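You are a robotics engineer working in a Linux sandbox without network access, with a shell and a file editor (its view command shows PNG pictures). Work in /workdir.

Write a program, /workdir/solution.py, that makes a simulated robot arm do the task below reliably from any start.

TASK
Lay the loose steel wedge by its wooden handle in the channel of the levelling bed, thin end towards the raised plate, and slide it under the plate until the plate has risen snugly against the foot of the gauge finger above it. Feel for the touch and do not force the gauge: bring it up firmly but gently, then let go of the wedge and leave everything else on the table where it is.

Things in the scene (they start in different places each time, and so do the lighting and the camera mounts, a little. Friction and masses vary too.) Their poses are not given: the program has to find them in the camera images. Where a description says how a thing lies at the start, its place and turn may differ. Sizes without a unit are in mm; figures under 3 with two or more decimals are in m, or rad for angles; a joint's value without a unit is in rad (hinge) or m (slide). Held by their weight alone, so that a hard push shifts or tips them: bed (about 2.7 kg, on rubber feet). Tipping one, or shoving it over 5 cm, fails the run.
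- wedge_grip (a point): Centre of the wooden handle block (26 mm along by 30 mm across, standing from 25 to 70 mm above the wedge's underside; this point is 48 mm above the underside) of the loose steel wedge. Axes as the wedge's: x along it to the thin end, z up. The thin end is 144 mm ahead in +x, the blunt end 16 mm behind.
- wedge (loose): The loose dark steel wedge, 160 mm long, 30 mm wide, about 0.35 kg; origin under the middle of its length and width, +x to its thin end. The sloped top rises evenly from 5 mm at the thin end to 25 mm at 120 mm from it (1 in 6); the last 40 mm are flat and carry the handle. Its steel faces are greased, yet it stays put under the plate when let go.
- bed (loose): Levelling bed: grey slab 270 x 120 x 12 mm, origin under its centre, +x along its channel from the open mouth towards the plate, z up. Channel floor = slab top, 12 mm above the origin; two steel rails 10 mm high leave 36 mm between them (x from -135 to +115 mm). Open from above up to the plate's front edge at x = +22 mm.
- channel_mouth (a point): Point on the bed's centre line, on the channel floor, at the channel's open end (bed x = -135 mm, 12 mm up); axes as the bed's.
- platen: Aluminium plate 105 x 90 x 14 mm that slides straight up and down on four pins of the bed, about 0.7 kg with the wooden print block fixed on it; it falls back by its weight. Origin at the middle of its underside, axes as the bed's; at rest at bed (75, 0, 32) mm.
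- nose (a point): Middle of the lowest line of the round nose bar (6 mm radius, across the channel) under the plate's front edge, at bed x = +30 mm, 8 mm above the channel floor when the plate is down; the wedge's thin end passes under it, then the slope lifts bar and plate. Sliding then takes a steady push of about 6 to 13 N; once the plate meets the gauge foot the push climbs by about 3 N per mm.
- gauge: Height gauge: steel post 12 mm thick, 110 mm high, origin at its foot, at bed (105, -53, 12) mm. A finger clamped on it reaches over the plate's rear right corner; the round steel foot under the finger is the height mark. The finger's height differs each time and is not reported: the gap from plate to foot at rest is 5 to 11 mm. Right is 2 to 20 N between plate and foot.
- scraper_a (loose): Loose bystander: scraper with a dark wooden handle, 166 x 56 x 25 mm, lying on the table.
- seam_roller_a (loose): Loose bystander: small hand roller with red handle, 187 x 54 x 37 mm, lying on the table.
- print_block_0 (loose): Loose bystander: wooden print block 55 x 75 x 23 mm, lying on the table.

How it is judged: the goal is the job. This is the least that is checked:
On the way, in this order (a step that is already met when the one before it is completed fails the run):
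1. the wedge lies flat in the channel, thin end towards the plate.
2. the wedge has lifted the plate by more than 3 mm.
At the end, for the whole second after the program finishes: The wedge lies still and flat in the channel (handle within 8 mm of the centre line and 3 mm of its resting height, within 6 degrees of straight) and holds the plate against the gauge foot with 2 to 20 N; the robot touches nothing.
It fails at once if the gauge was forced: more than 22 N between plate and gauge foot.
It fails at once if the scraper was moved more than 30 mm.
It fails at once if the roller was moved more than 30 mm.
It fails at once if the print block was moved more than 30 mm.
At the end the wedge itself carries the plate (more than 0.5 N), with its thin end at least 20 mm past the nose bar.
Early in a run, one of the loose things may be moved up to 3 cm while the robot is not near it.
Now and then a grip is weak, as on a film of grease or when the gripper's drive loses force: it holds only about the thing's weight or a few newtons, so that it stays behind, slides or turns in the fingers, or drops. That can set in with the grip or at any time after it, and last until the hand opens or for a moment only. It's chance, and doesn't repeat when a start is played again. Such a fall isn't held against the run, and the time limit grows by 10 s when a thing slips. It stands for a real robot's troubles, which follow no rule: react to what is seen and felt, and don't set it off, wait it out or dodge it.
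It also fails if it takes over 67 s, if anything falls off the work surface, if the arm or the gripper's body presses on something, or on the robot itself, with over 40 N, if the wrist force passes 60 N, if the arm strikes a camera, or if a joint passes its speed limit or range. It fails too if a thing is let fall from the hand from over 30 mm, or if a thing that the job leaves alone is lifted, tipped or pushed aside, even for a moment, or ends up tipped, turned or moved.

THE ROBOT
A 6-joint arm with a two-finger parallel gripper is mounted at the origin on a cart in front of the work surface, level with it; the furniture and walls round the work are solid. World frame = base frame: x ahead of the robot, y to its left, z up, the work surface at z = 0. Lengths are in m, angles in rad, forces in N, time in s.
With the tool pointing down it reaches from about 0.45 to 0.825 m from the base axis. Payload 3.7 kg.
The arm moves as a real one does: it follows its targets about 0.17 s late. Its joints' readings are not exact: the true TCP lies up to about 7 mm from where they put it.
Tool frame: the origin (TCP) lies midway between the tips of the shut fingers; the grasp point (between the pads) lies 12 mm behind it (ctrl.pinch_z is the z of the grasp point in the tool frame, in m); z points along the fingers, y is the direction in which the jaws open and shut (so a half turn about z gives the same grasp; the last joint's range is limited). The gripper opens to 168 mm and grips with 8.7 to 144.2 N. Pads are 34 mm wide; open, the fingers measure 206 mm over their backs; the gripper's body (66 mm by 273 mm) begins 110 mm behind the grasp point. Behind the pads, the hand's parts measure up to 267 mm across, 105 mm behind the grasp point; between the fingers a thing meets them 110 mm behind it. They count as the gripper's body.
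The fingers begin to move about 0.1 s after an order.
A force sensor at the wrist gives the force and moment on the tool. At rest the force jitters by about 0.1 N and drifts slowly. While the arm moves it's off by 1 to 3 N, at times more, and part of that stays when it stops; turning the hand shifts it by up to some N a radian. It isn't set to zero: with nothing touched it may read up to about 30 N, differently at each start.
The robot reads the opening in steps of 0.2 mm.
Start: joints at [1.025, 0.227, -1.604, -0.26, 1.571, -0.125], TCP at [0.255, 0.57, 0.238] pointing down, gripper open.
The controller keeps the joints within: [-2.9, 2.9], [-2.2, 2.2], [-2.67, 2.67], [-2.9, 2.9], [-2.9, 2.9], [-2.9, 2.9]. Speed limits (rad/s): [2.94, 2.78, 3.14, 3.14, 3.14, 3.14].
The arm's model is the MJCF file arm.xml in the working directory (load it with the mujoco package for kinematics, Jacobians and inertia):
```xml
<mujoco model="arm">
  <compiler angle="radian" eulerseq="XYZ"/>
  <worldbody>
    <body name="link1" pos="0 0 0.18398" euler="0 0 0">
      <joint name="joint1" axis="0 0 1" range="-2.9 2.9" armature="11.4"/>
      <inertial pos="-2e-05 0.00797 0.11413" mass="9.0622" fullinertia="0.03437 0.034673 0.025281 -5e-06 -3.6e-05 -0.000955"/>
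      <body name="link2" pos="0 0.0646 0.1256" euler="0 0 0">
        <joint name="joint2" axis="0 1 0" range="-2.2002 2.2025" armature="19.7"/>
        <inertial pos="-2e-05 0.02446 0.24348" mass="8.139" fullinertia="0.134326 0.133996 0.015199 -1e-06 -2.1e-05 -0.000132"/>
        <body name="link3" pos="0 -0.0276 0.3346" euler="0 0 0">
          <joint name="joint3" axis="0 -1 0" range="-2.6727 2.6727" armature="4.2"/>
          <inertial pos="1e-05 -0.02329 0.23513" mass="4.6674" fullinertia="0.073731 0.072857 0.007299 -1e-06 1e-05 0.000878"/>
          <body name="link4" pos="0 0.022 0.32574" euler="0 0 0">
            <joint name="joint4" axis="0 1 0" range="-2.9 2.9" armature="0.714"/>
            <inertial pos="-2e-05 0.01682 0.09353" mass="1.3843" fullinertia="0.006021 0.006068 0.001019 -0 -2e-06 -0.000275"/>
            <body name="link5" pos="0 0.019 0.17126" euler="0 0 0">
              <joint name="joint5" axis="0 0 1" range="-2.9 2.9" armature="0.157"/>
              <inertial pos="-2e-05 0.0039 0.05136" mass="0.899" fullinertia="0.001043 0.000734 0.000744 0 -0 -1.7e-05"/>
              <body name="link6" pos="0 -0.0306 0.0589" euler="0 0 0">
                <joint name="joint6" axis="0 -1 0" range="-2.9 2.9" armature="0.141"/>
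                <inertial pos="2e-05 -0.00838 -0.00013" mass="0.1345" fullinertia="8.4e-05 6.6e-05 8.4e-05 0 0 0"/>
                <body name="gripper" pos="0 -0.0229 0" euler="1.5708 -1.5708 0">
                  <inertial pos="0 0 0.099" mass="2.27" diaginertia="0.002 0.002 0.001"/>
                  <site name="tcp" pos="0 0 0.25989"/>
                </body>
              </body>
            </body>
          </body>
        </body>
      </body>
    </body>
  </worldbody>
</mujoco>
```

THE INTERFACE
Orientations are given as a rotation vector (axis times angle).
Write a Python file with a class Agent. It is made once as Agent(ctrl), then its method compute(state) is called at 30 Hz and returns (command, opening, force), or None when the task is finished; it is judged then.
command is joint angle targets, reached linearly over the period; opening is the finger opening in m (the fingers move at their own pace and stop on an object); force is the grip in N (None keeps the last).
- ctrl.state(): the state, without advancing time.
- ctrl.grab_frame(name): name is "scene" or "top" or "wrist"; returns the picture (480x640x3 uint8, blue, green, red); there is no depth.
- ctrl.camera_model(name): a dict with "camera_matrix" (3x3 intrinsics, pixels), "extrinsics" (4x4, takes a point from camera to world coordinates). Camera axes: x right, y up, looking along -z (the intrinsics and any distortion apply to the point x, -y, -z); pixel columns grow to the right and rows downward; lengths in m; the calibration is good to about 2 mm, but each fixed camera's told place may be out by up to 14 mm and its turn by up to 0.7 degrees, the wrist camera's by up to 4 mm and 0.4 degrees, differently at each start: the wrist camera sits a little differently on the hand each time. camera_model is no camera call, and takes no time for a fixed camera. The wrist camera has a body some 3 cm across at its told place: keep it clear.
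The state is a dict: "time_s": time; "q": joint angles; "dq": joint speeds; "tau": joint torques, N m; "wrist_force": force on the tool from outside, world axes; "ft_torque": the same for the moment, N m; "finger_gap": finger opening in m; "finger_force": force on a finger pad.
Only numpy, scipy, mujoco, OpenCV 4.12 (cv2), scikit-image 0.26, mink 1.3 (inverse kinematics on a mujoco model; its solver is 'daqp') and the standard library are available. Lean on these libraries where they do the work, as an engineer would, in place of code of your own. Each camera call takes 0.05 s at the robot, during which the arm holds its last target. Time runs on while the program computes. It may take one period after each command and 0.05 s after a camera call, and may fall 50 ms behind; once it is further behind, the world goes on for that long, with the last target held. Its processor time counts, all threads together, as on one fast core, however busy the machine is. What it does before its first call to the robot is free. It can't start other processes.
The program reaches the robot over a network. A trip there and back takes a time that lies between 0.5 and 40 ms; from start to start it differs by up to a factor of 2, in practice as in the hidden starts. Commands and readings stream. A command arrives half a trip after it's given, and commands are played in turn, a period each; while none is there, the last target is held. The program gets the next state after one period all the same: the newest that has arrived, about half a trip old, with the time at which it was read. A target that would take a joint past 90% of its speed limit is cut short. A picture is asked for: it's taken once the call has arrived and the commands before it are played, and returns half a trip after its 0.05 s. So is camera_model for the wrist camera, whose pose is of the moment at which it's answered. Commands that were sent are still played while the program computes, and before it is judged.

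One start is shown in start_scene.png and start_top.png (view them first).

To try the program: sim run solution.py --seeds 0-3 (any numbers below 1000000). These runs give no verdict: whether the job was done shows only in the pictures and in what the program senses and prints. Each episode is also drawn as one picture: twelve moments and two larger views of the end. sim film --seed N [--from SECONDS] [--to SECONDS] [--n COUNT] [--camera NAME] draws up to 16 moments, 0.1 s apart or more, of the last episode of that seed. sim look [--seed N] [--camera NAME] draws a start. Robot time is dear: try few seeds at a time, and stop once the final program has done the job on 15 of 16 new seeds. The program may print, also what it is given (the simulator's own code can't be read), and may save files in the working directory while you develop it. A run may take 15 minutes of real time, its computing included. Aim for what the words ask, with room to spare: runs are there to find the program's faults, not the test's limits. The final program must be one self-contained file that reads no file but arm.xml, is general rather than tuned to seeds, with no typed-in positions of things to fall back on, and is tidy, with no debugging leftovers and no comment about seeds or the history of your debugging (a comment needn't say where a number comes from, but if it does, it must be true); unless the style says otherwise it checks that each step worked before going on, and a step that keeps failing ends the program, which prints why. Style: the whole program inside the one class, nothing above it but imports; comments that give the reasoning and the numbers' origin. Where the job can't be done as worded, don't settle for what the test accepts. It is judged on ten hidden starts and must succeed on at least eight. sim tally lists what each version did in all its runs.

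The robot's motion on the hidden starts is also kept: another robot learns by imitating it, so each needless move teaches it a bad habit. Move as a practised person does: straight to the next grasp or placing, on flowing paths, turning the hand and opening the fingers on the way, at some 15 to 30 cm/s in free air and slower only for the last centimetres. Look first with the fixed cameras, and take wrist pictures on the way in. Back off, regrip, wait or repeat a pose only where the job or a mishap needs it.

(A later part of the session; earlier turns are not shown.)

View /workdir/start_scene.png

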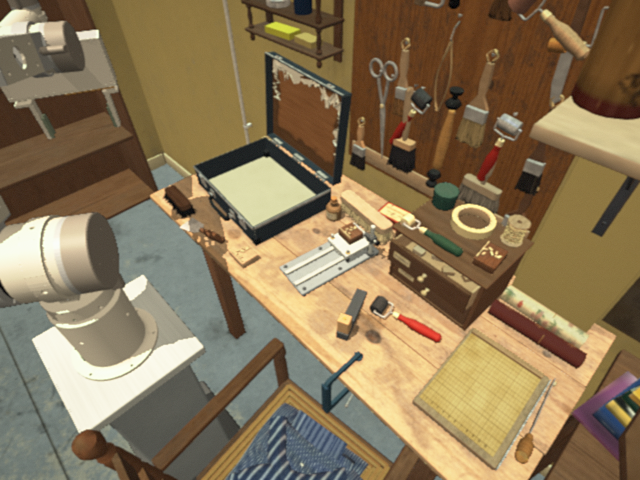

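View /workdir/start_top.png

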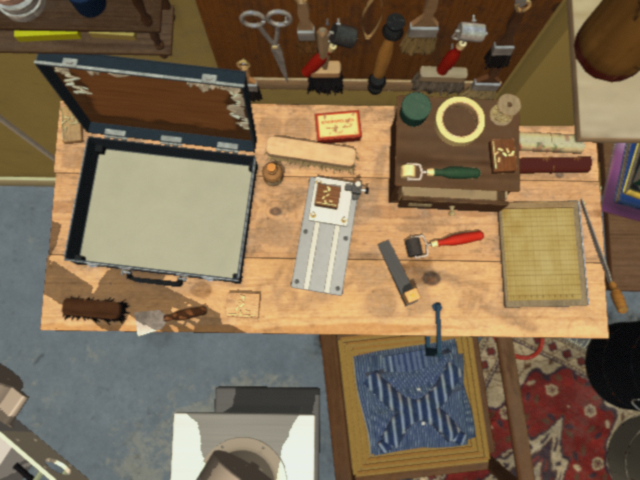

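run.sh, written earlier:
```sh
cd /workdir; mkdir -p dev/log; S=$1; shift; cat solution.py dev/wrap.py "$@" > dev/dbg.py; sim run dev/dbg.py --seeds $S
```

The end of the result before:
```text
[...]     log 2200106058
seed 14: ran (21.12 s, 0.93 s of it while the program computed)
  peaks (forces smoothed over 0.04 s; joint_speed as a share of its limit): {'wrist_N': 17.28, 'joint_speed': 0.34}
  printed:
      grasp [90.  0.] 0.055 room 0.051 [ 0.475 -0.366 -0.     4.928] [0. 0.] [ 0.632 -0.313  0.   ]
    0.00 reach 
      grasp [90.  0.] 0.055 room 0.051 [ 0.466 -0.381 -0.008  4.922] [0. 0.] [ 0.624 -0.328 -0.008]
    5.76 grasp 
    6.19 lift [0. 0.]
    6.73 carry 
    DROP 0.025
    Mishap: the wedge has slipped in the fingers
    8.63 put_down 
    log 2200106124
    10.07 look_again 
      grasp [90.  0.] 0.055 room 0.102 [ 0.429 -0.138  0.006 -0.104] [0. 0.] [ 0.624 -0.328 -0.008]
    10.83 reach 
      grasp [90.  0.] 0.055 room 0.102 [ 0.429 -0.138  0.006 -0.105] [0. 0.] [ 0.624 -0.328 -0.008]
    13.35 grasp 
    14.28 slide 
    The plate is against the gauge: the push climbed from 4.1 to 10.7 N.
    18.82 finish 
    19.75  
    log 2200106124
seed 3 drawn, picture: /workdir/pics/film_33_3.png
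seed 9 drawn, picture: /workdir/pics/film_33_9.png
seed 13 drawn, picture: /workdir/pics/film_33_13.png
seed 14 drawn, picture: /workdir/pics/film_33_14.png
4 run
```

```bash
cd /workdir; cat > dev/t10.py <<'E'
from refit import *
T=[]
for tag in sys.argv[1:]:
    L,V,F=pickle.load(open(f'dev/log/{tag}.pkl','rb'));W=[i for i in range(len(V)) if V[i][1][0,0]<380];j=min(W,key=lambda i:abs(V[i][3]['dq']).sum());mt=A.mount=np.linalg.inv(A.hand(V[j][3]['q']))@V[j][2]
    ids=[f[0] for f in F]
    for vid in sorted({i for i in ids if ids.count(i)>6}):
        t=V[vid][3]['time_s'];P=[l for l in L if l['time_s']<t];l=[l for l in P if l['held'] is not None][-1]
        A.bed=P[-1]['bed'];A.wedge=A.pose_of(A.hand(l['q'])@l['held']);v=wv(A,V,vid,mt);t0=time.time();q,p=A.search_wedge(v)
        print(tag,'%.2f %.2f'%(q,time.time()-t0),p[:3],np.degrees(p[3:]).round(),'handle',A.apply(A.frame(p),(0,0,.055)),'from',A.wedge[:4])
        I=cv2.resize(V[vid][0][:360],None,fx=1.5,fy=1.5);draw(A,v,A.wedge_shape,p,I,1.5);T.append(I)
T+=[T[0]*0]*(len(T)%2)
cv2.imwrite('dev/m.png',np.vstack([np.hstack(T[i:i+2]) for i in range(0,len(T),2)]))
E
OMP_NUM_THREADS=1 python dev/t10.py 2200105717 2200106916 2200106058 2200106124
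```

View /workdir/dev/m.png

```text
2200105717 0.78 0.66 [ 0.3734 -0.1669  0.0272] [ 12.   3. -90.] handle [ 0.3615 -0.1132  0.0269] from [ 0.3886 -0.1494  0.0604  0.0365]
2200106916 0.46 0.65 [ 0.3554 -0.1774  0.025 ] [ -2.  -3. -91.] handle [ 0.3575 -0.1225  0.0239] from [ 0.3928 -0.1507  0.0568 -0.0812]
2200106916 0.51 0.68 [ 0.3548 -0.1763  0.0259] [ -2.  -7. -91.] handle [ 0.3563 -0.1214  0.0252] from [ 0.3928 -0.1507  0.0568 -0.0812]
2200106058 0.96 0.67 [ 0.3753 -0.1865  0.0232] [ -9.   1. -90.] handle [ 0.3842 -0.1322  0.023 ] from [ 0.3984 -0.1629  0.0626 -0.1093]
2200106124 0.76 0.66 [ 0.4291 -0.1378  0.0057] [-6.  0.  0.] handle [ 0.4291 -0.1378  0.0607] from [ 0.4282 -0.1433  0.0587 -0.0424]
```

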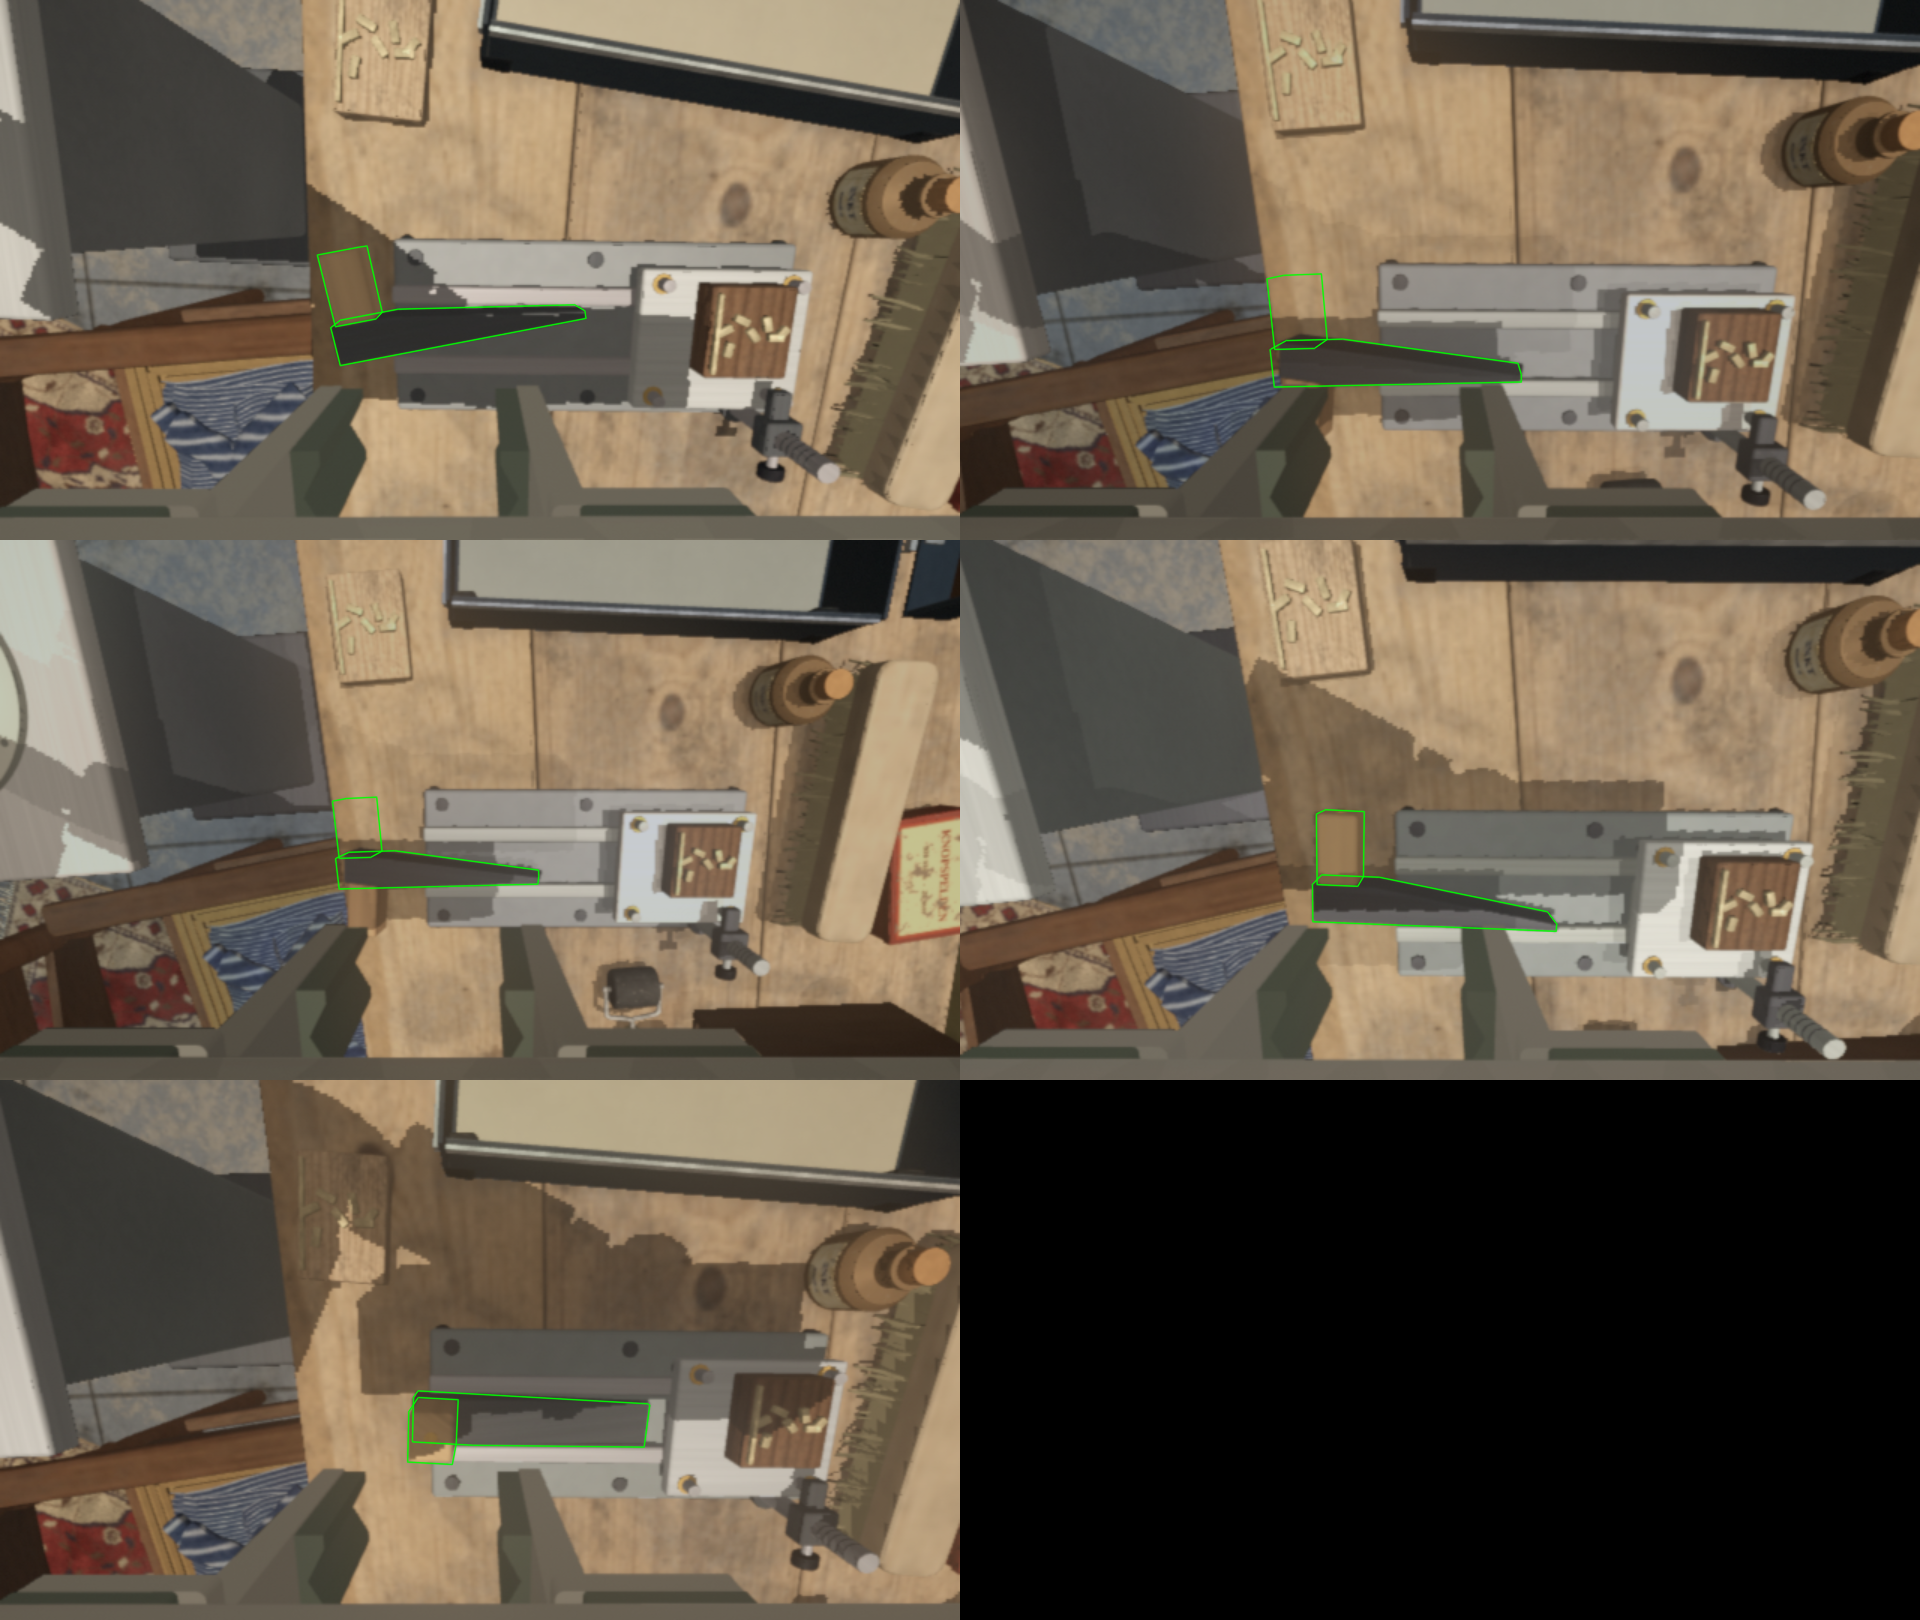

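```bash
cd /workdir; PYTHONPATH=dev python - <<'E'
from ed import *
between("        for roll in (0.0, -0.4","            for _, guess in",'''        # Upright, heel off the bed, one side up on a rail, fallen over.
        for pitch, roll in ((0, 0), (-0.2, 0), (0, -0.4), (0, 0.4), (0, -1.4), (0, 1.4)):
            height = 0.0 if pitch else 0.008 + 0.015 * abs(np.sin(roll))
            start = np.r_[self.wedge[:2], self.bed[2] + height, self.wedge[3], pitch, roll]
''')
rep('''            look[:2] *= max(1.0, 0.46''','''            look = self.shifted(look, (-0.03, 0, 0))    # so that the fingers do not hide the place
            look[:2] *= max(1.0, 0.45''')
rep("self.TIP, 0.001) < 4","self.TIP, 0.003) < 4")
save()
E
OMP_NUM_THREADS=1 python dev/t10.py 2200105717 2200106916 2200106058 2200106124 2197893956 2190208899
cat > dev/weak.py <<'E'
import glob,pickle,sys
for f in sorted(glob.glob('dev/log/2*.pkl'))[-int(sys.argv[1]):]:
    L=pickle.load(open(f,'rb'))[0];w=[(l['time_s'],l['ph'],l['finger_force']) for l in L if l['finger_gap']>.02 and(l['ph'] in('lift','carry','lay') and 0<l['finger_force']<60 or l['ph']=='slide' and l['finger_force']<11)]
    if w: print(f,len(w),w[0],w[-1])
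E
python dev/weak.py 99; python - <<'E'
import sys;sys.path.insert(0,'dev')
from refit import *
L,V,F=pickle.load(open('dev/log/2200105717.pkl','rb'));T=[]
for f in F[:4]:
    I,K,E,st=V[f[0]];v=A.view(I,K,E);I=I.copy();draw(A,v,A.wedge_shape,f[2][1],I);g=v.grey/A.table_level(v,f[2][1]);print(A.table_level(v,f[2][1]),st['time_s']);T.append(np.vstack([I[:360],cv2.cvtColor(((abs(g-1)>.3)*255).astype('u1'),8)[:360]]))
cv2.imwrite('dev/m2.png',np.hstack(T[1:]))
E
```

View /workdir/dev/m2.png

```text
2200105717 0.78 0.85 [ 0.3734 -0.1669  0.0272] [ 12.   3. -90.] handle [ 0.3615 -0.1132  0.0269] from [ 0.3886 -0.1494  0.0604  0.0365]
2200106916 0.46 0.73 [ 0.3554 -0.1774  0.025 ] [ -2.  -3. -91.] handle [ 0.3575 -0.1225  0.0239] from [ 0.3928 -0.1507  0.0568 -0.0812]
2200106916 0.51 0.72 [ 0.3548 -0.1764  0.0259] [ -2.  -7. -91.] handle [ 0.3563 -0.1214  0.0252] from [ 0.3928 -0.1507  0.0568 -0.0812]
2200106058 0.96 0.70 [ 0.3753 -0.1865  0.0232] [ -9.   1. -90.] handle [ 0.3842 -0.1322  0.023 ] from [ 0.3984 -0.1629  0.0626 -0.1093]
2200106124 0.76 0.74 [ 0.4291 -0.1378  0.0057] [-6.  0.  0.] handle [ 0.4291 -0.1378  0.0607] from [ 0.4282 -0.1433  0.0587 -0.0424]
2197893956 0.91 0.78 [ 0.5743 -0.2657 -0.0056] [-126.    0.    0.] handle [ 0.5743 -0.2657  0.0494] from [ 0.5724 -0.2678  0.0391 -2.2017]
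dev/log/2183322944.pkl 152 (10.1917, 'lay', 41.42200291156769) (31.4833, 'slide', 8.575039431452751)
dev/log/2197610523.pkl 145 (11.15, 'slide', 10.920200496912003) (15.95, 'slide', 10.663102604448795)
dev/log/2197893956.pkl 12 (6.0667, 'lift', 52.41373300552368) (6.4333, 'lift', 19.823608696460724)
dev/log/2200105717.pkl 1 (9.0333, 'carry', 16.865370869636536) (9.0333, 'carry', 16.865370869636536)
dev/log/2200106058.pkl 1 (7.675, 'carry', 16.71234279870987) (7.675, 'carry', 16.71234279870987)
dev/log/2200106124.pkl 1 (8.3667, 'carry', 1.5510906905547017e-05) (8.3667, 'carry', 1.5510906905547017e-05)
dev/log/2200106916.pkl 1 (8.7083, 'carry', 2.633956285080785e-05) (8.7083, 'carry', 2.633956285080785e-05)
0.6707647 4.1083
0.6737116 4.825
0.69607526 5.4333
0.8188749 6.8917
Traceback (most recent call last):
  File "/workdir/dev/t10.py", line 7, in <module>
    t=V[vid][3]['time_s'];P=[l for l in L if l['time_s']<t];l=[l for l in P if l['held'] is not None][-1]
                                                              ~~~~~~~~~~~~~~~~~~~~~~~~~~~~~~~~~~~~~~~^^^^
IndexError: list index out of range
```

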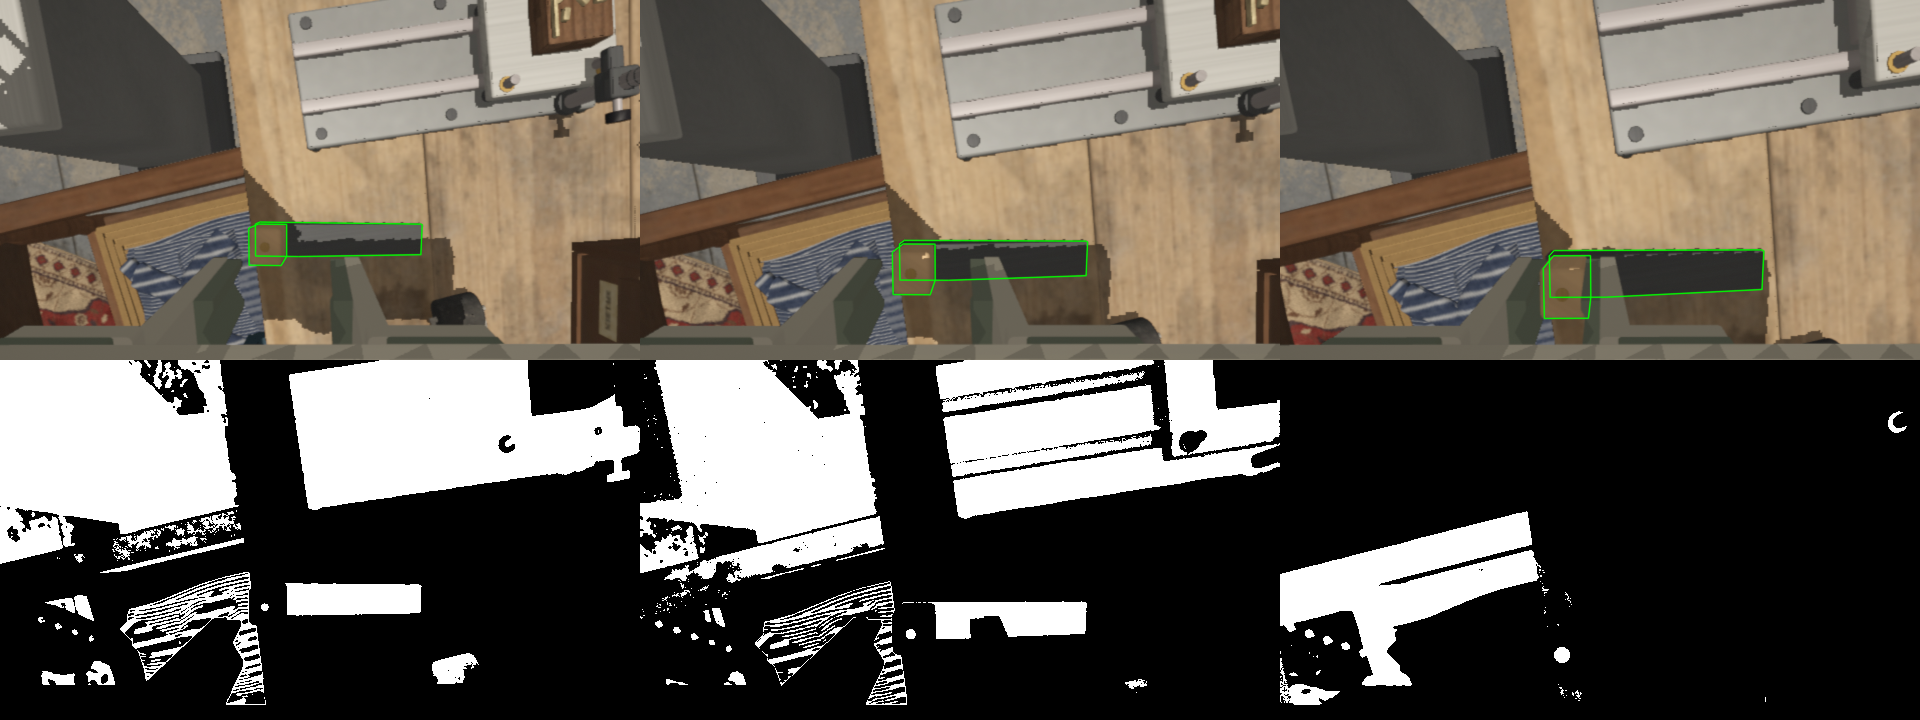

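```bash
cd /workdir; PYTHONPATH=dev python - <<'E'
from ed import *
between('''        """The bare table's greyness''',"    # ------------------------------------------------------------------ finding",'''        """The bare table's greyness near the pose: that of the lighter half of what is wood-coloured."""
        grey, _ = self.flatten(view, view.grey * (1 - view.hidden), pose, 0.16, 0.008)
        light, _ = self.flatten(view, view.light, pose, 0.16, 0.008)
        wooden = (grey > 0.35) & (grey < 0.75)
        if not wooden.any():
            return self.TABLE[0]
        return np.percentile(grey[wooden & (light >= np.median(light[wooden]))], 40)

''')
between("        things = ((greyness","        # The roller's axis",'''        things = (greyness < 0.7) | (greyness > 1.3) & (wire | ~own)
        things &= cv2.dilate(view.hidden, np.ones((11, 11))) == 0
        count, labels = cv2.connectedComponents(things.astype(np.uint8))
        rows, columns = np.nonzero(np.bincount(labels[things & ~own], minlength=count)[labels] > 100)
''')
save()
E
sed -i 's/^        t=V\[vid\]\[3\]\[.time_s.\];P=\[l for l in L if l\[.time_s.\]<t\];l=/        t=V[vid][3]["time_s"];P=[l for l in L if l["time_s"]<t]\n        if t<7: continue\n        l=/' dev/t10.py
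OMP_NUM_THREADS=1 python dev/t9.py | grep -v hold | paste -s | sed 's/dev.log/\n/g' | grep -- -; OMP_NUM_THREADS=1 python dev/t10.py 2200105717 2200106916 2200106058 2200106124 2190208899;  OMP_NUM_THREADS=1 python dev/t8.py 0 60; python - <<'E'
import sys;sys.path.insert(0,'dev')
from refit import *
for f in sorted(glob.glob('dev/log/2*.pkl')):
    L,V,F=pickle.load(open(f,'rb'));o=[];st=[]
    for vid,n,(q,p),p0 in F[:7]:
        v=A.view(*V[vid][:3]);o.append(A.table_level(v,p))
        if q>.5 and n==2: u=A.project(v,A.apply(A.frame(p),(.1,0,.012))).astype(int);st.append(v.grey[u[1],u[0]]/o[-1])
    print(f[8:18],np.round(o,2),np.round(st[:2],2))
E
```

```text
/2183322944.pkl	  out [-25.   0.] 0.036	  out [0. 0.] 0.000	
/2194118978.pkl	  out [-45.   0.] 0.036	
/2197609554.pkl	  out [-45.  -0.] 0.038	
/2197611019.pkl	  out [-5. -0.] 0.039	
/2197885119.pkl	  out [-10.  -0.] 0.047	
2200105717 0.78 0.85 [ 0.3734 -0.1669  0.0272] [ 13.   3. -90.] handle [ 0.3615 -0.1132  0.0268] from [ 0.3886 -0.1494  0.0604  0.0365]
2200106916 0.46 0.79 [ 0.3554 -0.1775  0.0249] [ -2.  -3. -91.] handle [ 0.3575 -0.1225  0.0238] from [ 0.3928 -0.1507  0.0568 -0.0812]
2200106916 0.51 0.78 [ 0.3548 -0.1763  0.026 ] [ -2.  -7. -91.] handle [ 0.3564 -0.1214  0.0254] from [ 0.3928 -0.1507  0.0568 -0.0812]
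2200106058 0.95 0.79 [ 0.3753 -0.1865  0.0233] [ -9.   1. -90.] handle [ 0.3842 -0.1322  0.0231] from [ 0.3984 -0.1629  0.0626 -0.1093]
2200106124 0.76 0.77 [ 0.4291 -0.1378  0.0057] [-6.  0.  0.] handle [ 0.4291 -0.1378  0.0607] from [ 0.4282 -0.1433  0.0587 -0.0424]
2190208899 0.89 0.76 [ 0.4101 -0.1847  0.0183] [ -5.   0. -62.] handle [ 0.4146 -0.1362  0.0439] from [ 0.4086 -0.1796  0.0327 -0.2251]
2190208899 0.91 0.79 [ 0.4247 -0.1651 -0.0049] [-12. -13.  -1.] handle [ 0.4123 -0.1619  0.0486] from [ 0.4136 -0.1748  0.0446 -0.1457]
[ 0.      0.6535  1.1276  0.2066  0.6176 -0.3388] [59.      0.8614  1.84    0.9862  0.6696 -0.2868]
[[55.      0.7818  1.2089  0.2066  0.6496 -0.2908]
 [52.      0.8396  1.7021  0.2989  0.6456 -0.3068]
 [22.      0.7611  1.1376  0.3124  0.6216 -0.3188]
 [ 8.      0.8389  1.1276  0.3201  0.6456 -0.3028]
 [24.      0.8267  1.3586  0.3779  0.6536 -0.3268]
 [31.      0.792   1.3845  0.3894  0.6496 -0.3028]
 [15.      0.8111  1.3286  0.3953  0.6536 -0.3228]
 [ 6.      0.6712  1.2468  0.4338  0.6456 -0.3108]]
2183322115 [0.62 0.62 0.62 0.62 0.62 0.62 0.62] [1.55 1.55]
2183322944 [0.65 0.65 0.64 0.64 0.67 0.66 0.66] [1.48 1.51]
2183323287 [0.59 0.6  0.59 0.59 0.62 0.61 0.63] [1.4  1.41]
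2190208221 [0.63 0.63 0.63 0.63 0.66 0.65 0.65] [1.53 1.52]
2190208899 [0.7  0.7  0.69 0.7  0.7  0.7  0.69] [1.42 1.4 ]
2190210648 [0.65 0.65 0.65 0.65 0.66 0.65 0.66] [1.38 1.37]
2194116229 [0.7  0.71 0.69 0.7  0.7  0.69 0.7 ] [1.4  1.43]
2194116439 [0.64] [1.46]
2194118746 [0.66 0.66 0.65 0.66 0.66 0.64 0.64] [1.23 1.18]
2194118978 [0.61 0.61 0.6  0.6  0.63 0.63 0.63] [1.44 1.44]
2194184872 [0.6  0.6  0.59 0.59 0.64 0.64 0.65] [1.51 1.53]
2197609554 [0.62 0.61 0.6  0.63 0.63 0.62] [1.43 1.45]
2197609605 [0.64 0.64 0.65 0.62 0.63 0.63] [1.46 1.46]
2197610523 [0.61 0.6  0.61 0.59 0.59 0.58] [1.46 1.47]
2197611019 [0.65 0.64 0.64 0.65 0.65 0.63] [1.38 1.4 ]
2197885119 [0.61 0.61 0.61 0.62 0.62 0.61] [1.48 1.46]
2197893956 [0.68 0.68 0.69 0.67 0.68 0.68 0.68] [1.43 1.44]
2200105717 [0.66 0.66 0.65 0.66 0.66 0.66 0.66] [1.46 1.44]
2200106058 [0.64 0.65 0.66 0.68 0.68 0.67 0.66] [1.47 1.46]
2200106124 [0.63 0.64 0.64 0.65 0.65 0.64 0.64] [1.31 1.33]
2200106916 [0.63 0.63 0.62 0.64 0.65 0.64 0.64] [1.41 1.41]
```

```bash
cd /workdir; PYTHONPATH=dev python - <<'E'
from ed import *
rep("(grey < 0.75)","(grey < 0.78)")
between("        # -0.5 on wood, +0.5","        # On the slab, wood",'''        # -0.5 on wood, +0.5 on steel (1.4 times as grey, or only 1.2 where it gleams), 0 where hidden.
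        greyness = view.grey / np.float32(self.table_level(view, guess))
        steel = np.clip(3 * (greyness - 1.16), -0.6, 0.5) * (1 - view.hidden)
''')
save()
E
OMP_NUM_THREADS=1 python dev/t8.py 0 60; python - <<'E'
import sys;sys.path.insert(0,'dev')
from refit import *
L,V,F=pickle.load(open(f'dev/log/2200106916.pkl','rb'));vid=len(V)-1;mt=np.linalg.inv(A.hand(V[vid][3]['q']))@V[vid][2];T=[]
for vid in(vid-1,vid):
  v=wv(A,V,vid,mt);A.bed=L[-1]['bed'];A.mark_bed(v)
  for pitch,roll,h in((0,0,.008),(-.2,0,0),(0,.4,.014),(0,1.4,.023)):
    for sc,g in A.matches(v,A.wedge_shape,np.array([.3928,-.1507,-.007+h,-.08,pitch,roll]),.12,range(-176,177,8))[:2]:
        q,p=A.fit(v,A.wedge_shape,g,A.ASKEW);print(pitch,roll,'%.2f %.2f'%(sc,q),g[:4],p)
  T.append(cv2.convertScaleAbs(cv2.resize(V[vid][0][150:310,180:420],None,fx=4,fy=4,interpolation=2),alpha=1.5))
cv2.imwrite('dev/m.png',np.hstack(T))
E
```

View /workdir/dev/m.png

```text
[ 0.      0.6534  1.123   0.2002  0.6176 -0.3388] [59.      0.8614  1.8405  0.9823  0.6696 -0.2868]
[[55.      0.7823  1.2024  0.2002  0.6496 -0.2908]
 [52.      0.8403  1.7016  0.298   0.6456 -0.3068]
 [22.      0.7616  1.123   0.2983  0.6216 -0.3188]
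 [ 8.      0.8389  1.1261  0.3137  0.6456 -0.3028]
 [15.      0.8111  1.3285  0.364   0.6536 -0.3228]
 [24.      0.8261  1.3586  0.3751  0.6536 -0.3268]
 [31.      0.7896  1.3809  0.3825  0.6496 -0.3028]
 [ 5.      0.8008  1.4142  0.4319  0.6456 -0.3068]]
0 0 0.42 0.35 [ 0.3233 -0.1634  0.001  -0.08  ] [ 0.3269 -0.1634  0.001  -0.1278  0.0026 -0.1506]
0 0 0.40 0.36 [ 0.3242 -0.1583  0.001  -0.2196] [ 0.321  -0.1611 -0.003  -0.2423  0.1758 -0.1453]
-0.2 0 0.44 0.40 [ 0.3283 -0.1638 -0.007  -0.08  ] [ 0.3263 -0.164  -0.0149 -0.1787 -0.1414 -0.0691]
-0.2 0 0.40 0.38 [ 0.3291 -0.1592 -0.007  -0.2196] [ 0.3238 -0.1696 -0.0426 -0.1258 -0.3691 -0.0669]
0 0.4 0.41 0.24 [ 0.4808 -0.1728  0.007  -3.1518] [ 0.4839 -0.172   0.0248 -3.174   0.0039  0.7078]
0 0.4 0.36 0.25 [ 0.4816 -0.1859  0.007   2.9918] [ 0.475  -0.1902  0.007   2.9589  0.0626  0.3107]
0 1.4 0.49 0.14 [ 0.3837 -0.1758  0.016  -2.8725] [ 0.3812 -0.1797  0.0163 -2.9298 -0.0539  1.4222]
0 1.4 0.43 0.24 [ 0.4811 -0.1887  0.016   2.9918] [ 0.4831 -0.1819  0.016   3.0507 -0.1006  1.1965]
0 0 0.43 0.33 [ 0.4808 -0.1691  0.001  -3.1518] [ 0.4805 -0.1672  0.0014 -3.1582 -0.0529 -0.172 ]
0 0 0.42 0.36 [ 0.3274 -0.1554  0.001  -0.2196] [ 0.3274 -0.1548  0.0008 -0.2543  0.0349 -0.0017]
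-0.2 0 0.45 0.30 [ 0.3315 -0.161  -0.007  -0.08  ] [ 0.3442 -0.1519  0.0261 -0.058  -0.3378  0.0565]
-0.2 0 0.42 0.36 [ 0.3298 -0.156  -0.007  -0.2196] [ 0.3279 -0.1556 -0.0071 -0.2435 -0.0593  0.0438]
0 0.4 0.42 0.37 [ 0.4834 -0.1728  0.007  -3.1518] [ 0.4831 -0.1751  0.0144 -3.2155 -0.0422  0.5452]
0 0.4 0.38 0.38 [ 0.4819 -0.1831  0.007   2.9918] [ 0.4825 -0.1771  0.0077  3.0498 -0.1008  0.5913]
0 1.4 0.54 0.70 [ 0.3621 -0.1507  0.016  -0.2196] [ 0.3606 -0.1517  0.0149 -0.179  -0.1317  1.5753]
0 1.4 0.49 0.38 [ 0.3819 -0.16    0.016  -0.08  ] [ 0.3985 -0.1564  0.0161 -0.1929 -0.0573  1.3772]
```

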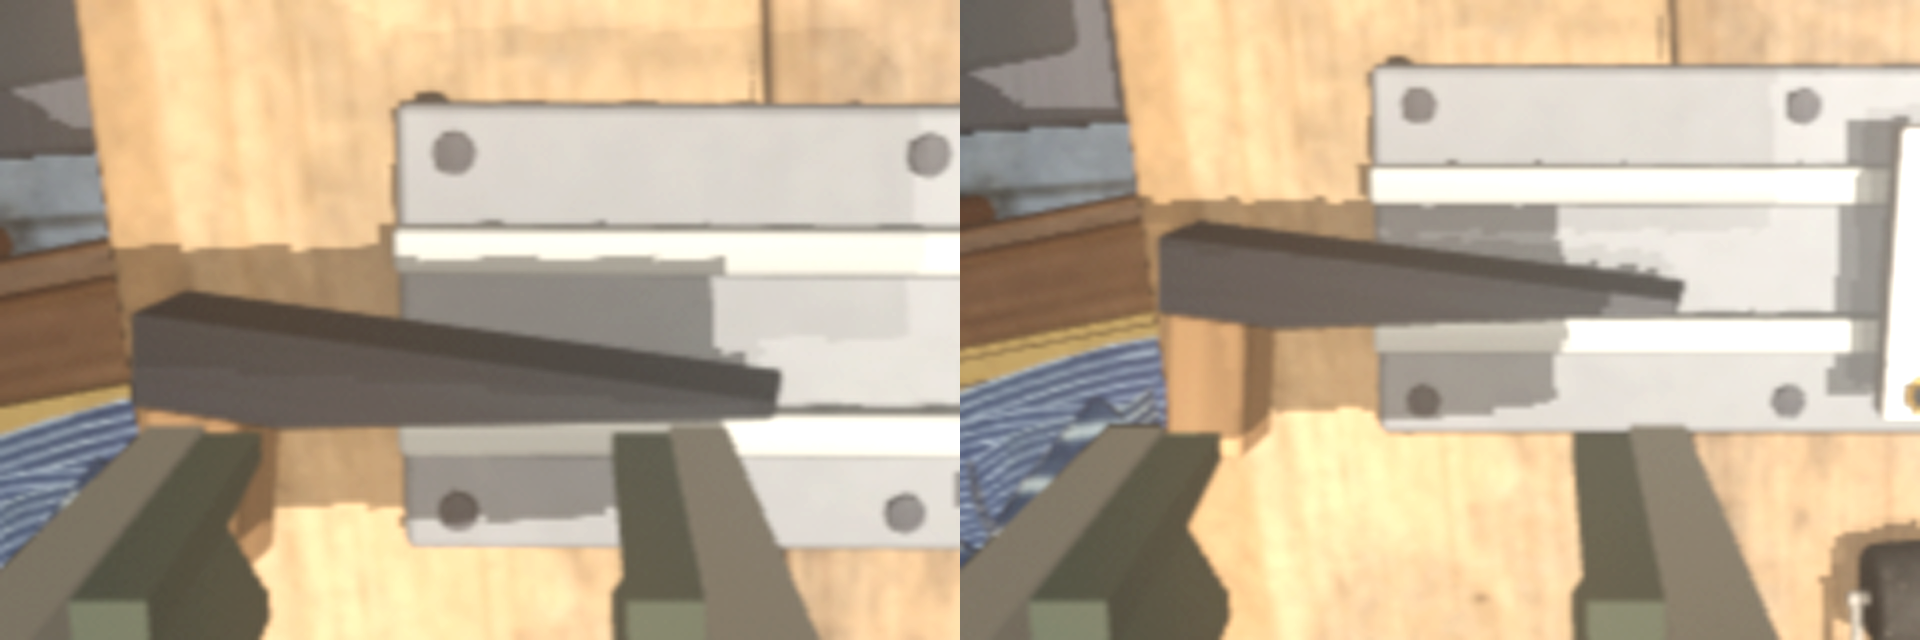

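```bash
cd /workdir; PYTHONPATH=dev python - <<'E'
from ed import *
between("        # The closing fingers nudge","        self.move(pick, 0.4",'''        # The closing fingers nudge the wedge by the camera's error: aim so that any nudge is
        # away from a close neighbour, or from the gauge if the wedge is in the channel already.
        away = -0.004 * self.frame(self.bed)[:2, 0] if self.in_channel(self.wedge) else self.way_out / 2
        pick = self.hand_on_wedge(hold)
        jaws = self.frame(pick)[:2, 1]
        pick[:2] += jaws * np.clip(jaws @ away, -0.004, 0.004)
''')
rep('''        self.check_fingers()
        self.check_hold(self.wrist_view())''','''        self.check_fingers()
        if self.state["finger_force"] < self.CARRY_GRIP / 2:
            raise self.Mishap("the grip feels too weak to carry the wedge")
        self.check_hold(self.wrist_view())''')
rep('''        return 0.7 + max(np.linalg.norm(way[:3]) / speed, np.linalg.norm(way[3:]) / 1.4)''','''        spin = 1.4 * self.frame(pose)[2, 2]       # a leaning hand's turn asks more of the wrist's joints
        return 0.7 + max(np.linalg.norm(way[:3]) / speed, np.linalg.norm(way[3:]) / spin)''')
save()
E
sed -i 's/(.03, .06, .09, .13)/(.16, .2, .16, .2)/' dev/drop.py; bash dev/run.sh 9,16,25 dev/drop.py | grep -v 'drawn'
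```

```text
undefined set() unused {'compute'} longest 119
seed 9: ran (26.01 s, 1.07 s of it while the program computed)
  peaks (forces smoothed over 0.04 s; joint_speed as a share of its limit): {'wrist_N': 19.13, 'joint_speed': 0.42}
  printed:
      grasp [90. -8.] 0.055 room 0.046 [ 0.535 -0.349 -0.     4.567] [0. 0.] [ 0.646 -0.328  0.   ]
    0.00 reach 
      fit wedge 0.63 [ 501.7 -337.1   -6.9] [262.1   0.    0. ]
      grasp [90. -8.] 0.055 room 0.046 [ 0.502 -0.337 -0.007  4.574] [0. 0.] [ 0.613 -0.315 -0.007]
      fit wedge 0.71 [ 501.9 -336.5   -6.8] [262.   0.   0.]
    5.84 grasp 
      fit wedge 0.74 [ 500.4 -341.5   -9.6] [262.1   0.    0. ]
    6.28 lift [0. 0.]
    6.82 carry 
    DROP 0.196
    Mishap: the wedge has slipped in the fingers
    7.96 put_down 
    log 2206784089
    9.39 look_again 
      grasp [90.  0.] 0.055 room 0.033 [ 0.457 -0.28  -0.011 -1.117] [0. 0.] [ 0.613 -0.315 -0.007]
    10.22 reach 
      fit wedge 0.73 [ 457.5 -279.8   -9.9] [-64.2   0.    0. ]
      grasp [90.  0.] 0.055 room 0.033 [ 0.457 -0.28  -0.01  -1.121] [0. 0.] [ 0.613 -0.315 -0.007]
      fit wedge 0.77 [ 456.4 -278.7   -7.9] [-64.1   0.    0. ]
    13.09 grasp 
      fit wedge 0.70 [ 457.4 -283.2   -7.5] [-63.7   0.    0. ]
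    13.53 lift [0. 0.]
    14.07 carry 
      fit bed 0.57 [ 541.5 -176.4   -6.6] [-4.8  0.   0. ]
      fit bed 0.62 [ 542.1 -176.8   -7.7] [-4.9  0.   0. ]
    16.08 lay 
    18.26 slide 
    The plate is against the gauge: the push climbed from 4.6 to 11.8 N.
    23.69 finish 
      fit wedge 0.91 [ 489.4 -173.2    0.9] [-5.   0.3  0.1]
    24.62  
    log 2206784089
seed 16: ran (27.62 s, 1.09 s of it while the program computed)
  peaks (forces smoothed over 0.04 s; joint_speed as a share of its limit): {'wrist_N': 16.56, 'joint_speed': 0.23}
  printed:
      grasp [90. -8.] 0.055 room 0.027 [ 0.422 -0.482 -0.     5.915] [0. 0.] [ 0.623 -0.341  0.   ]
    0.00 reach 
      fit wedge 0.87 [ 426.5 -439.    -7. ] [336.9   0.    0. ]
      grasp [90. -8.] 0.055 room 0.028 [ 0.426 -0.439 -0.007  5.88 ] [0. 0.] [ 0.625 -0.328 -0.007]
      fit wedge 0.86 [ 426.6 -439.2   -7.6] [337.1   0.    0. ]
    6.39 grasp 
      fit wedge 0.64 [ 426.6 -440.6  -12.8] [337.1   0.    0. ]
    6.83 lift [-0.00921294  0.00388867]
    7.67 carry 
    DROP 0.16
    Mishap: the wedge has slipped in the fingers
    8.97 put_down 
    log 2206790126
    10.40 look_again 
      grasp [90. -8.] 0.055 room 0.062 [ 0.393 -0.306 -0.006  0.053] [0. 0.] [ 0.625 -0.328 -0.007]
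    11.20 reach 
      fit wedge 0.72 [ 393.8 -306.    -6.8] [3. 0. 0.]
      grasp [90. -8.] 0.055 room 0.061 [ 0.394 -0.306 -0.007  0.052] [0. 0.] [ 0.625 -0.328 -0.007]
      fit wedge 0.78 [ 394.3 -304.9   -6.3] [2.9 0.  0. ]
    14.10 grasp 
      fit wedge 0.74 [ 396.3 -305.2   -6.7] [3.1 0.  0. ]
    14.53 lift [0. 0.]
    15.07 carry 
      fit bed 0.73 [ 516.5 -209.5   -6.2] [-3.  0.  0.]
      fit bed 0.62 [ 516.7 -209.8   -7.1] [-3.  0.  0.]
    16.64 lay 
    18.82 slide 
    The plate is against the gauge: the push climbed from 3.9 to 10.1 N.
    25.32 finish 
      fit wedge 0.89 [ 475.2 -208.2    2.9] [-2.9  0.3 -0.1]
    26.25  
    log 2206790126
seed 25: ran (40.46 s, 1.86 s of it while the program computed)
  peaks (forces smoothed over 0.04 s; joint_speed as a share of its limit): {'wrist_N': 20.08, 'joint_speed': 0.47}
  printed:
      grasp [-90.   0.] 0.055 room 0.095 [ 0.42  -0.478 -0.     1.367] [0. 0.] [ 0.621 -0.329  0.   ]
    0.00 reach 
      fit wedge 0.92 [ 423.8 -470.9   -4.1] [76.7  0.   0. ]
      grasp [-90.   0.] 0.055 room 0.097 [ 0.424 -0.471 -0.004  1.338] [0. 0.] [ 0.625 -0.322 -0.004]
      fit wedge 0.89 [ 423.5 -470.6   -6.2] [76.6  0.   0. ]
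    6.15 grasp 
      fit wedge 0.97 [ 423.7 -467.8   -5.4] [76.7  0.   0. ]
    6.58 lift [0. 0.]
    7.12 carry 
    DROP 0.197
    Mishap: the wedge has slipped in the fingers
    8.77 put_down 
    log 2206789745
    10.20 look_again 
      grasp [-90.   8.] 0.055 room 0.092 [ 0.413 -0.231 -0.006  0.229] [-5. -0.] [ 0.625 -0.322 -0.004]
    11.03 reach 
      fit wedge 0.80 [ 413.1 -231.1   -6.9] [13.1 -5.   0.7]
      grasp [-90.   8.] 0.055 room 0.090 [ 0.413 -0.231 -0.007  0.229] [-5.  1.] [ 0.625 -0.322 -0.004]
      fit wedge 0.87 [ 413.4 -226.3   -6.4] [12.6 -4.9  1.8]
    14.03 grasp 
      fit wedge 0.78 [ 415.6 -225.3   -6.4] [12.  -5.6  0.6]
    14.46 lift [0. 0.]
    15.00 carry 
      fit bed 0.74 [ 544.7 -121.4   -5.9] [-11.7   0.    0. ]
      fit bed 0.78 [ 543.2 -124.4   -4.7] [-11.4   0.    0. ]
    16.49 lay 
    19.03 slide 
    Mishap: the push does not climb as it should against the gauge
    25.97 put_down 
    log 2206789745
    26.90 look_again 
      grasp [-90.   0.] 0.055 room 0.050 [ 0.498 -0.119  0.007 -0.191] [0. 0.] [ 0.625 -0.322 -0.004]
    27.83 reach 
      fit wedge 0.83 [ 497.8 -119.3    7.1] [-11.   0.   0.]
      grasp [-90.   0.] 0.055 room 0.050 [ 0.498 -0.119  0.007 -0.191] [0. 0.] [ 0.625 -0.322 -0.004]
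      fit wedge 0.84 [ 498.3 -117.8    4.5] [-10.7   0.    0. ]
    30.57 grasp 
      fit wedge 0.92 [ 496.4 -115.8    4.3] [-10.6   0.    0. ]
    31.51 slide 
    The plate is against the gauge: the push climbed from 4.9 to 12.5 N.
    38.08 finish 
      fit wedge 0.92 [ 498.2 -116.    -0.4] [-10.7   0.5  -0. ]
    39.02  
    log 2206789745
3 run
```

```bash
cd /workdir; cat > dev/ramp.py <<'E'
from t4 import *
from plot import *
A=Agent(C(0));T=[]
for f in sorted(glob.glob('dev/log/2*.pkl'))[-int(sys.argv[1]):]:
    L=pickle.load(open(f,'rb'))[0]
    import itertools
    for ph,g in itertools.groupby(L,lambda l:l['ph']):
        if ph!='slide': continue
        R=[]
        for l in g:
            A.state=l;A.bed=l['bed'];A.held=l['held'];A.tare=l['tare'];A.tared_weight=3.4
            R.append((A.tip_x()*1e3,A.push(),*A.felt(),l['finger_gap']*1e3,l['finger_force']))
        R=np.array(R);k=R[:,0]>R[-1,0]-12;k[:R[:,0].argmin()]=0;R=R[k]
        T.append(plot(R[:,0],np.c_[R[:,1],R[:,3],R[:,4]/2,R[:,8]-R[0,8],R[:,6]*5,R[:,5]*5],f[8:18]+' push Fy Fz/2 gap 5My 5Mx',475,260))
T+=[T[0]*0]*(-len(T)%4)
cv2.imwrite('dev/m.png',np.vstack([np.hstack(T[i:i+4]) for i in range(0,len(T),4)]))
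E
python dev/ramp.py 18
```

View /workdir/dev/m.png

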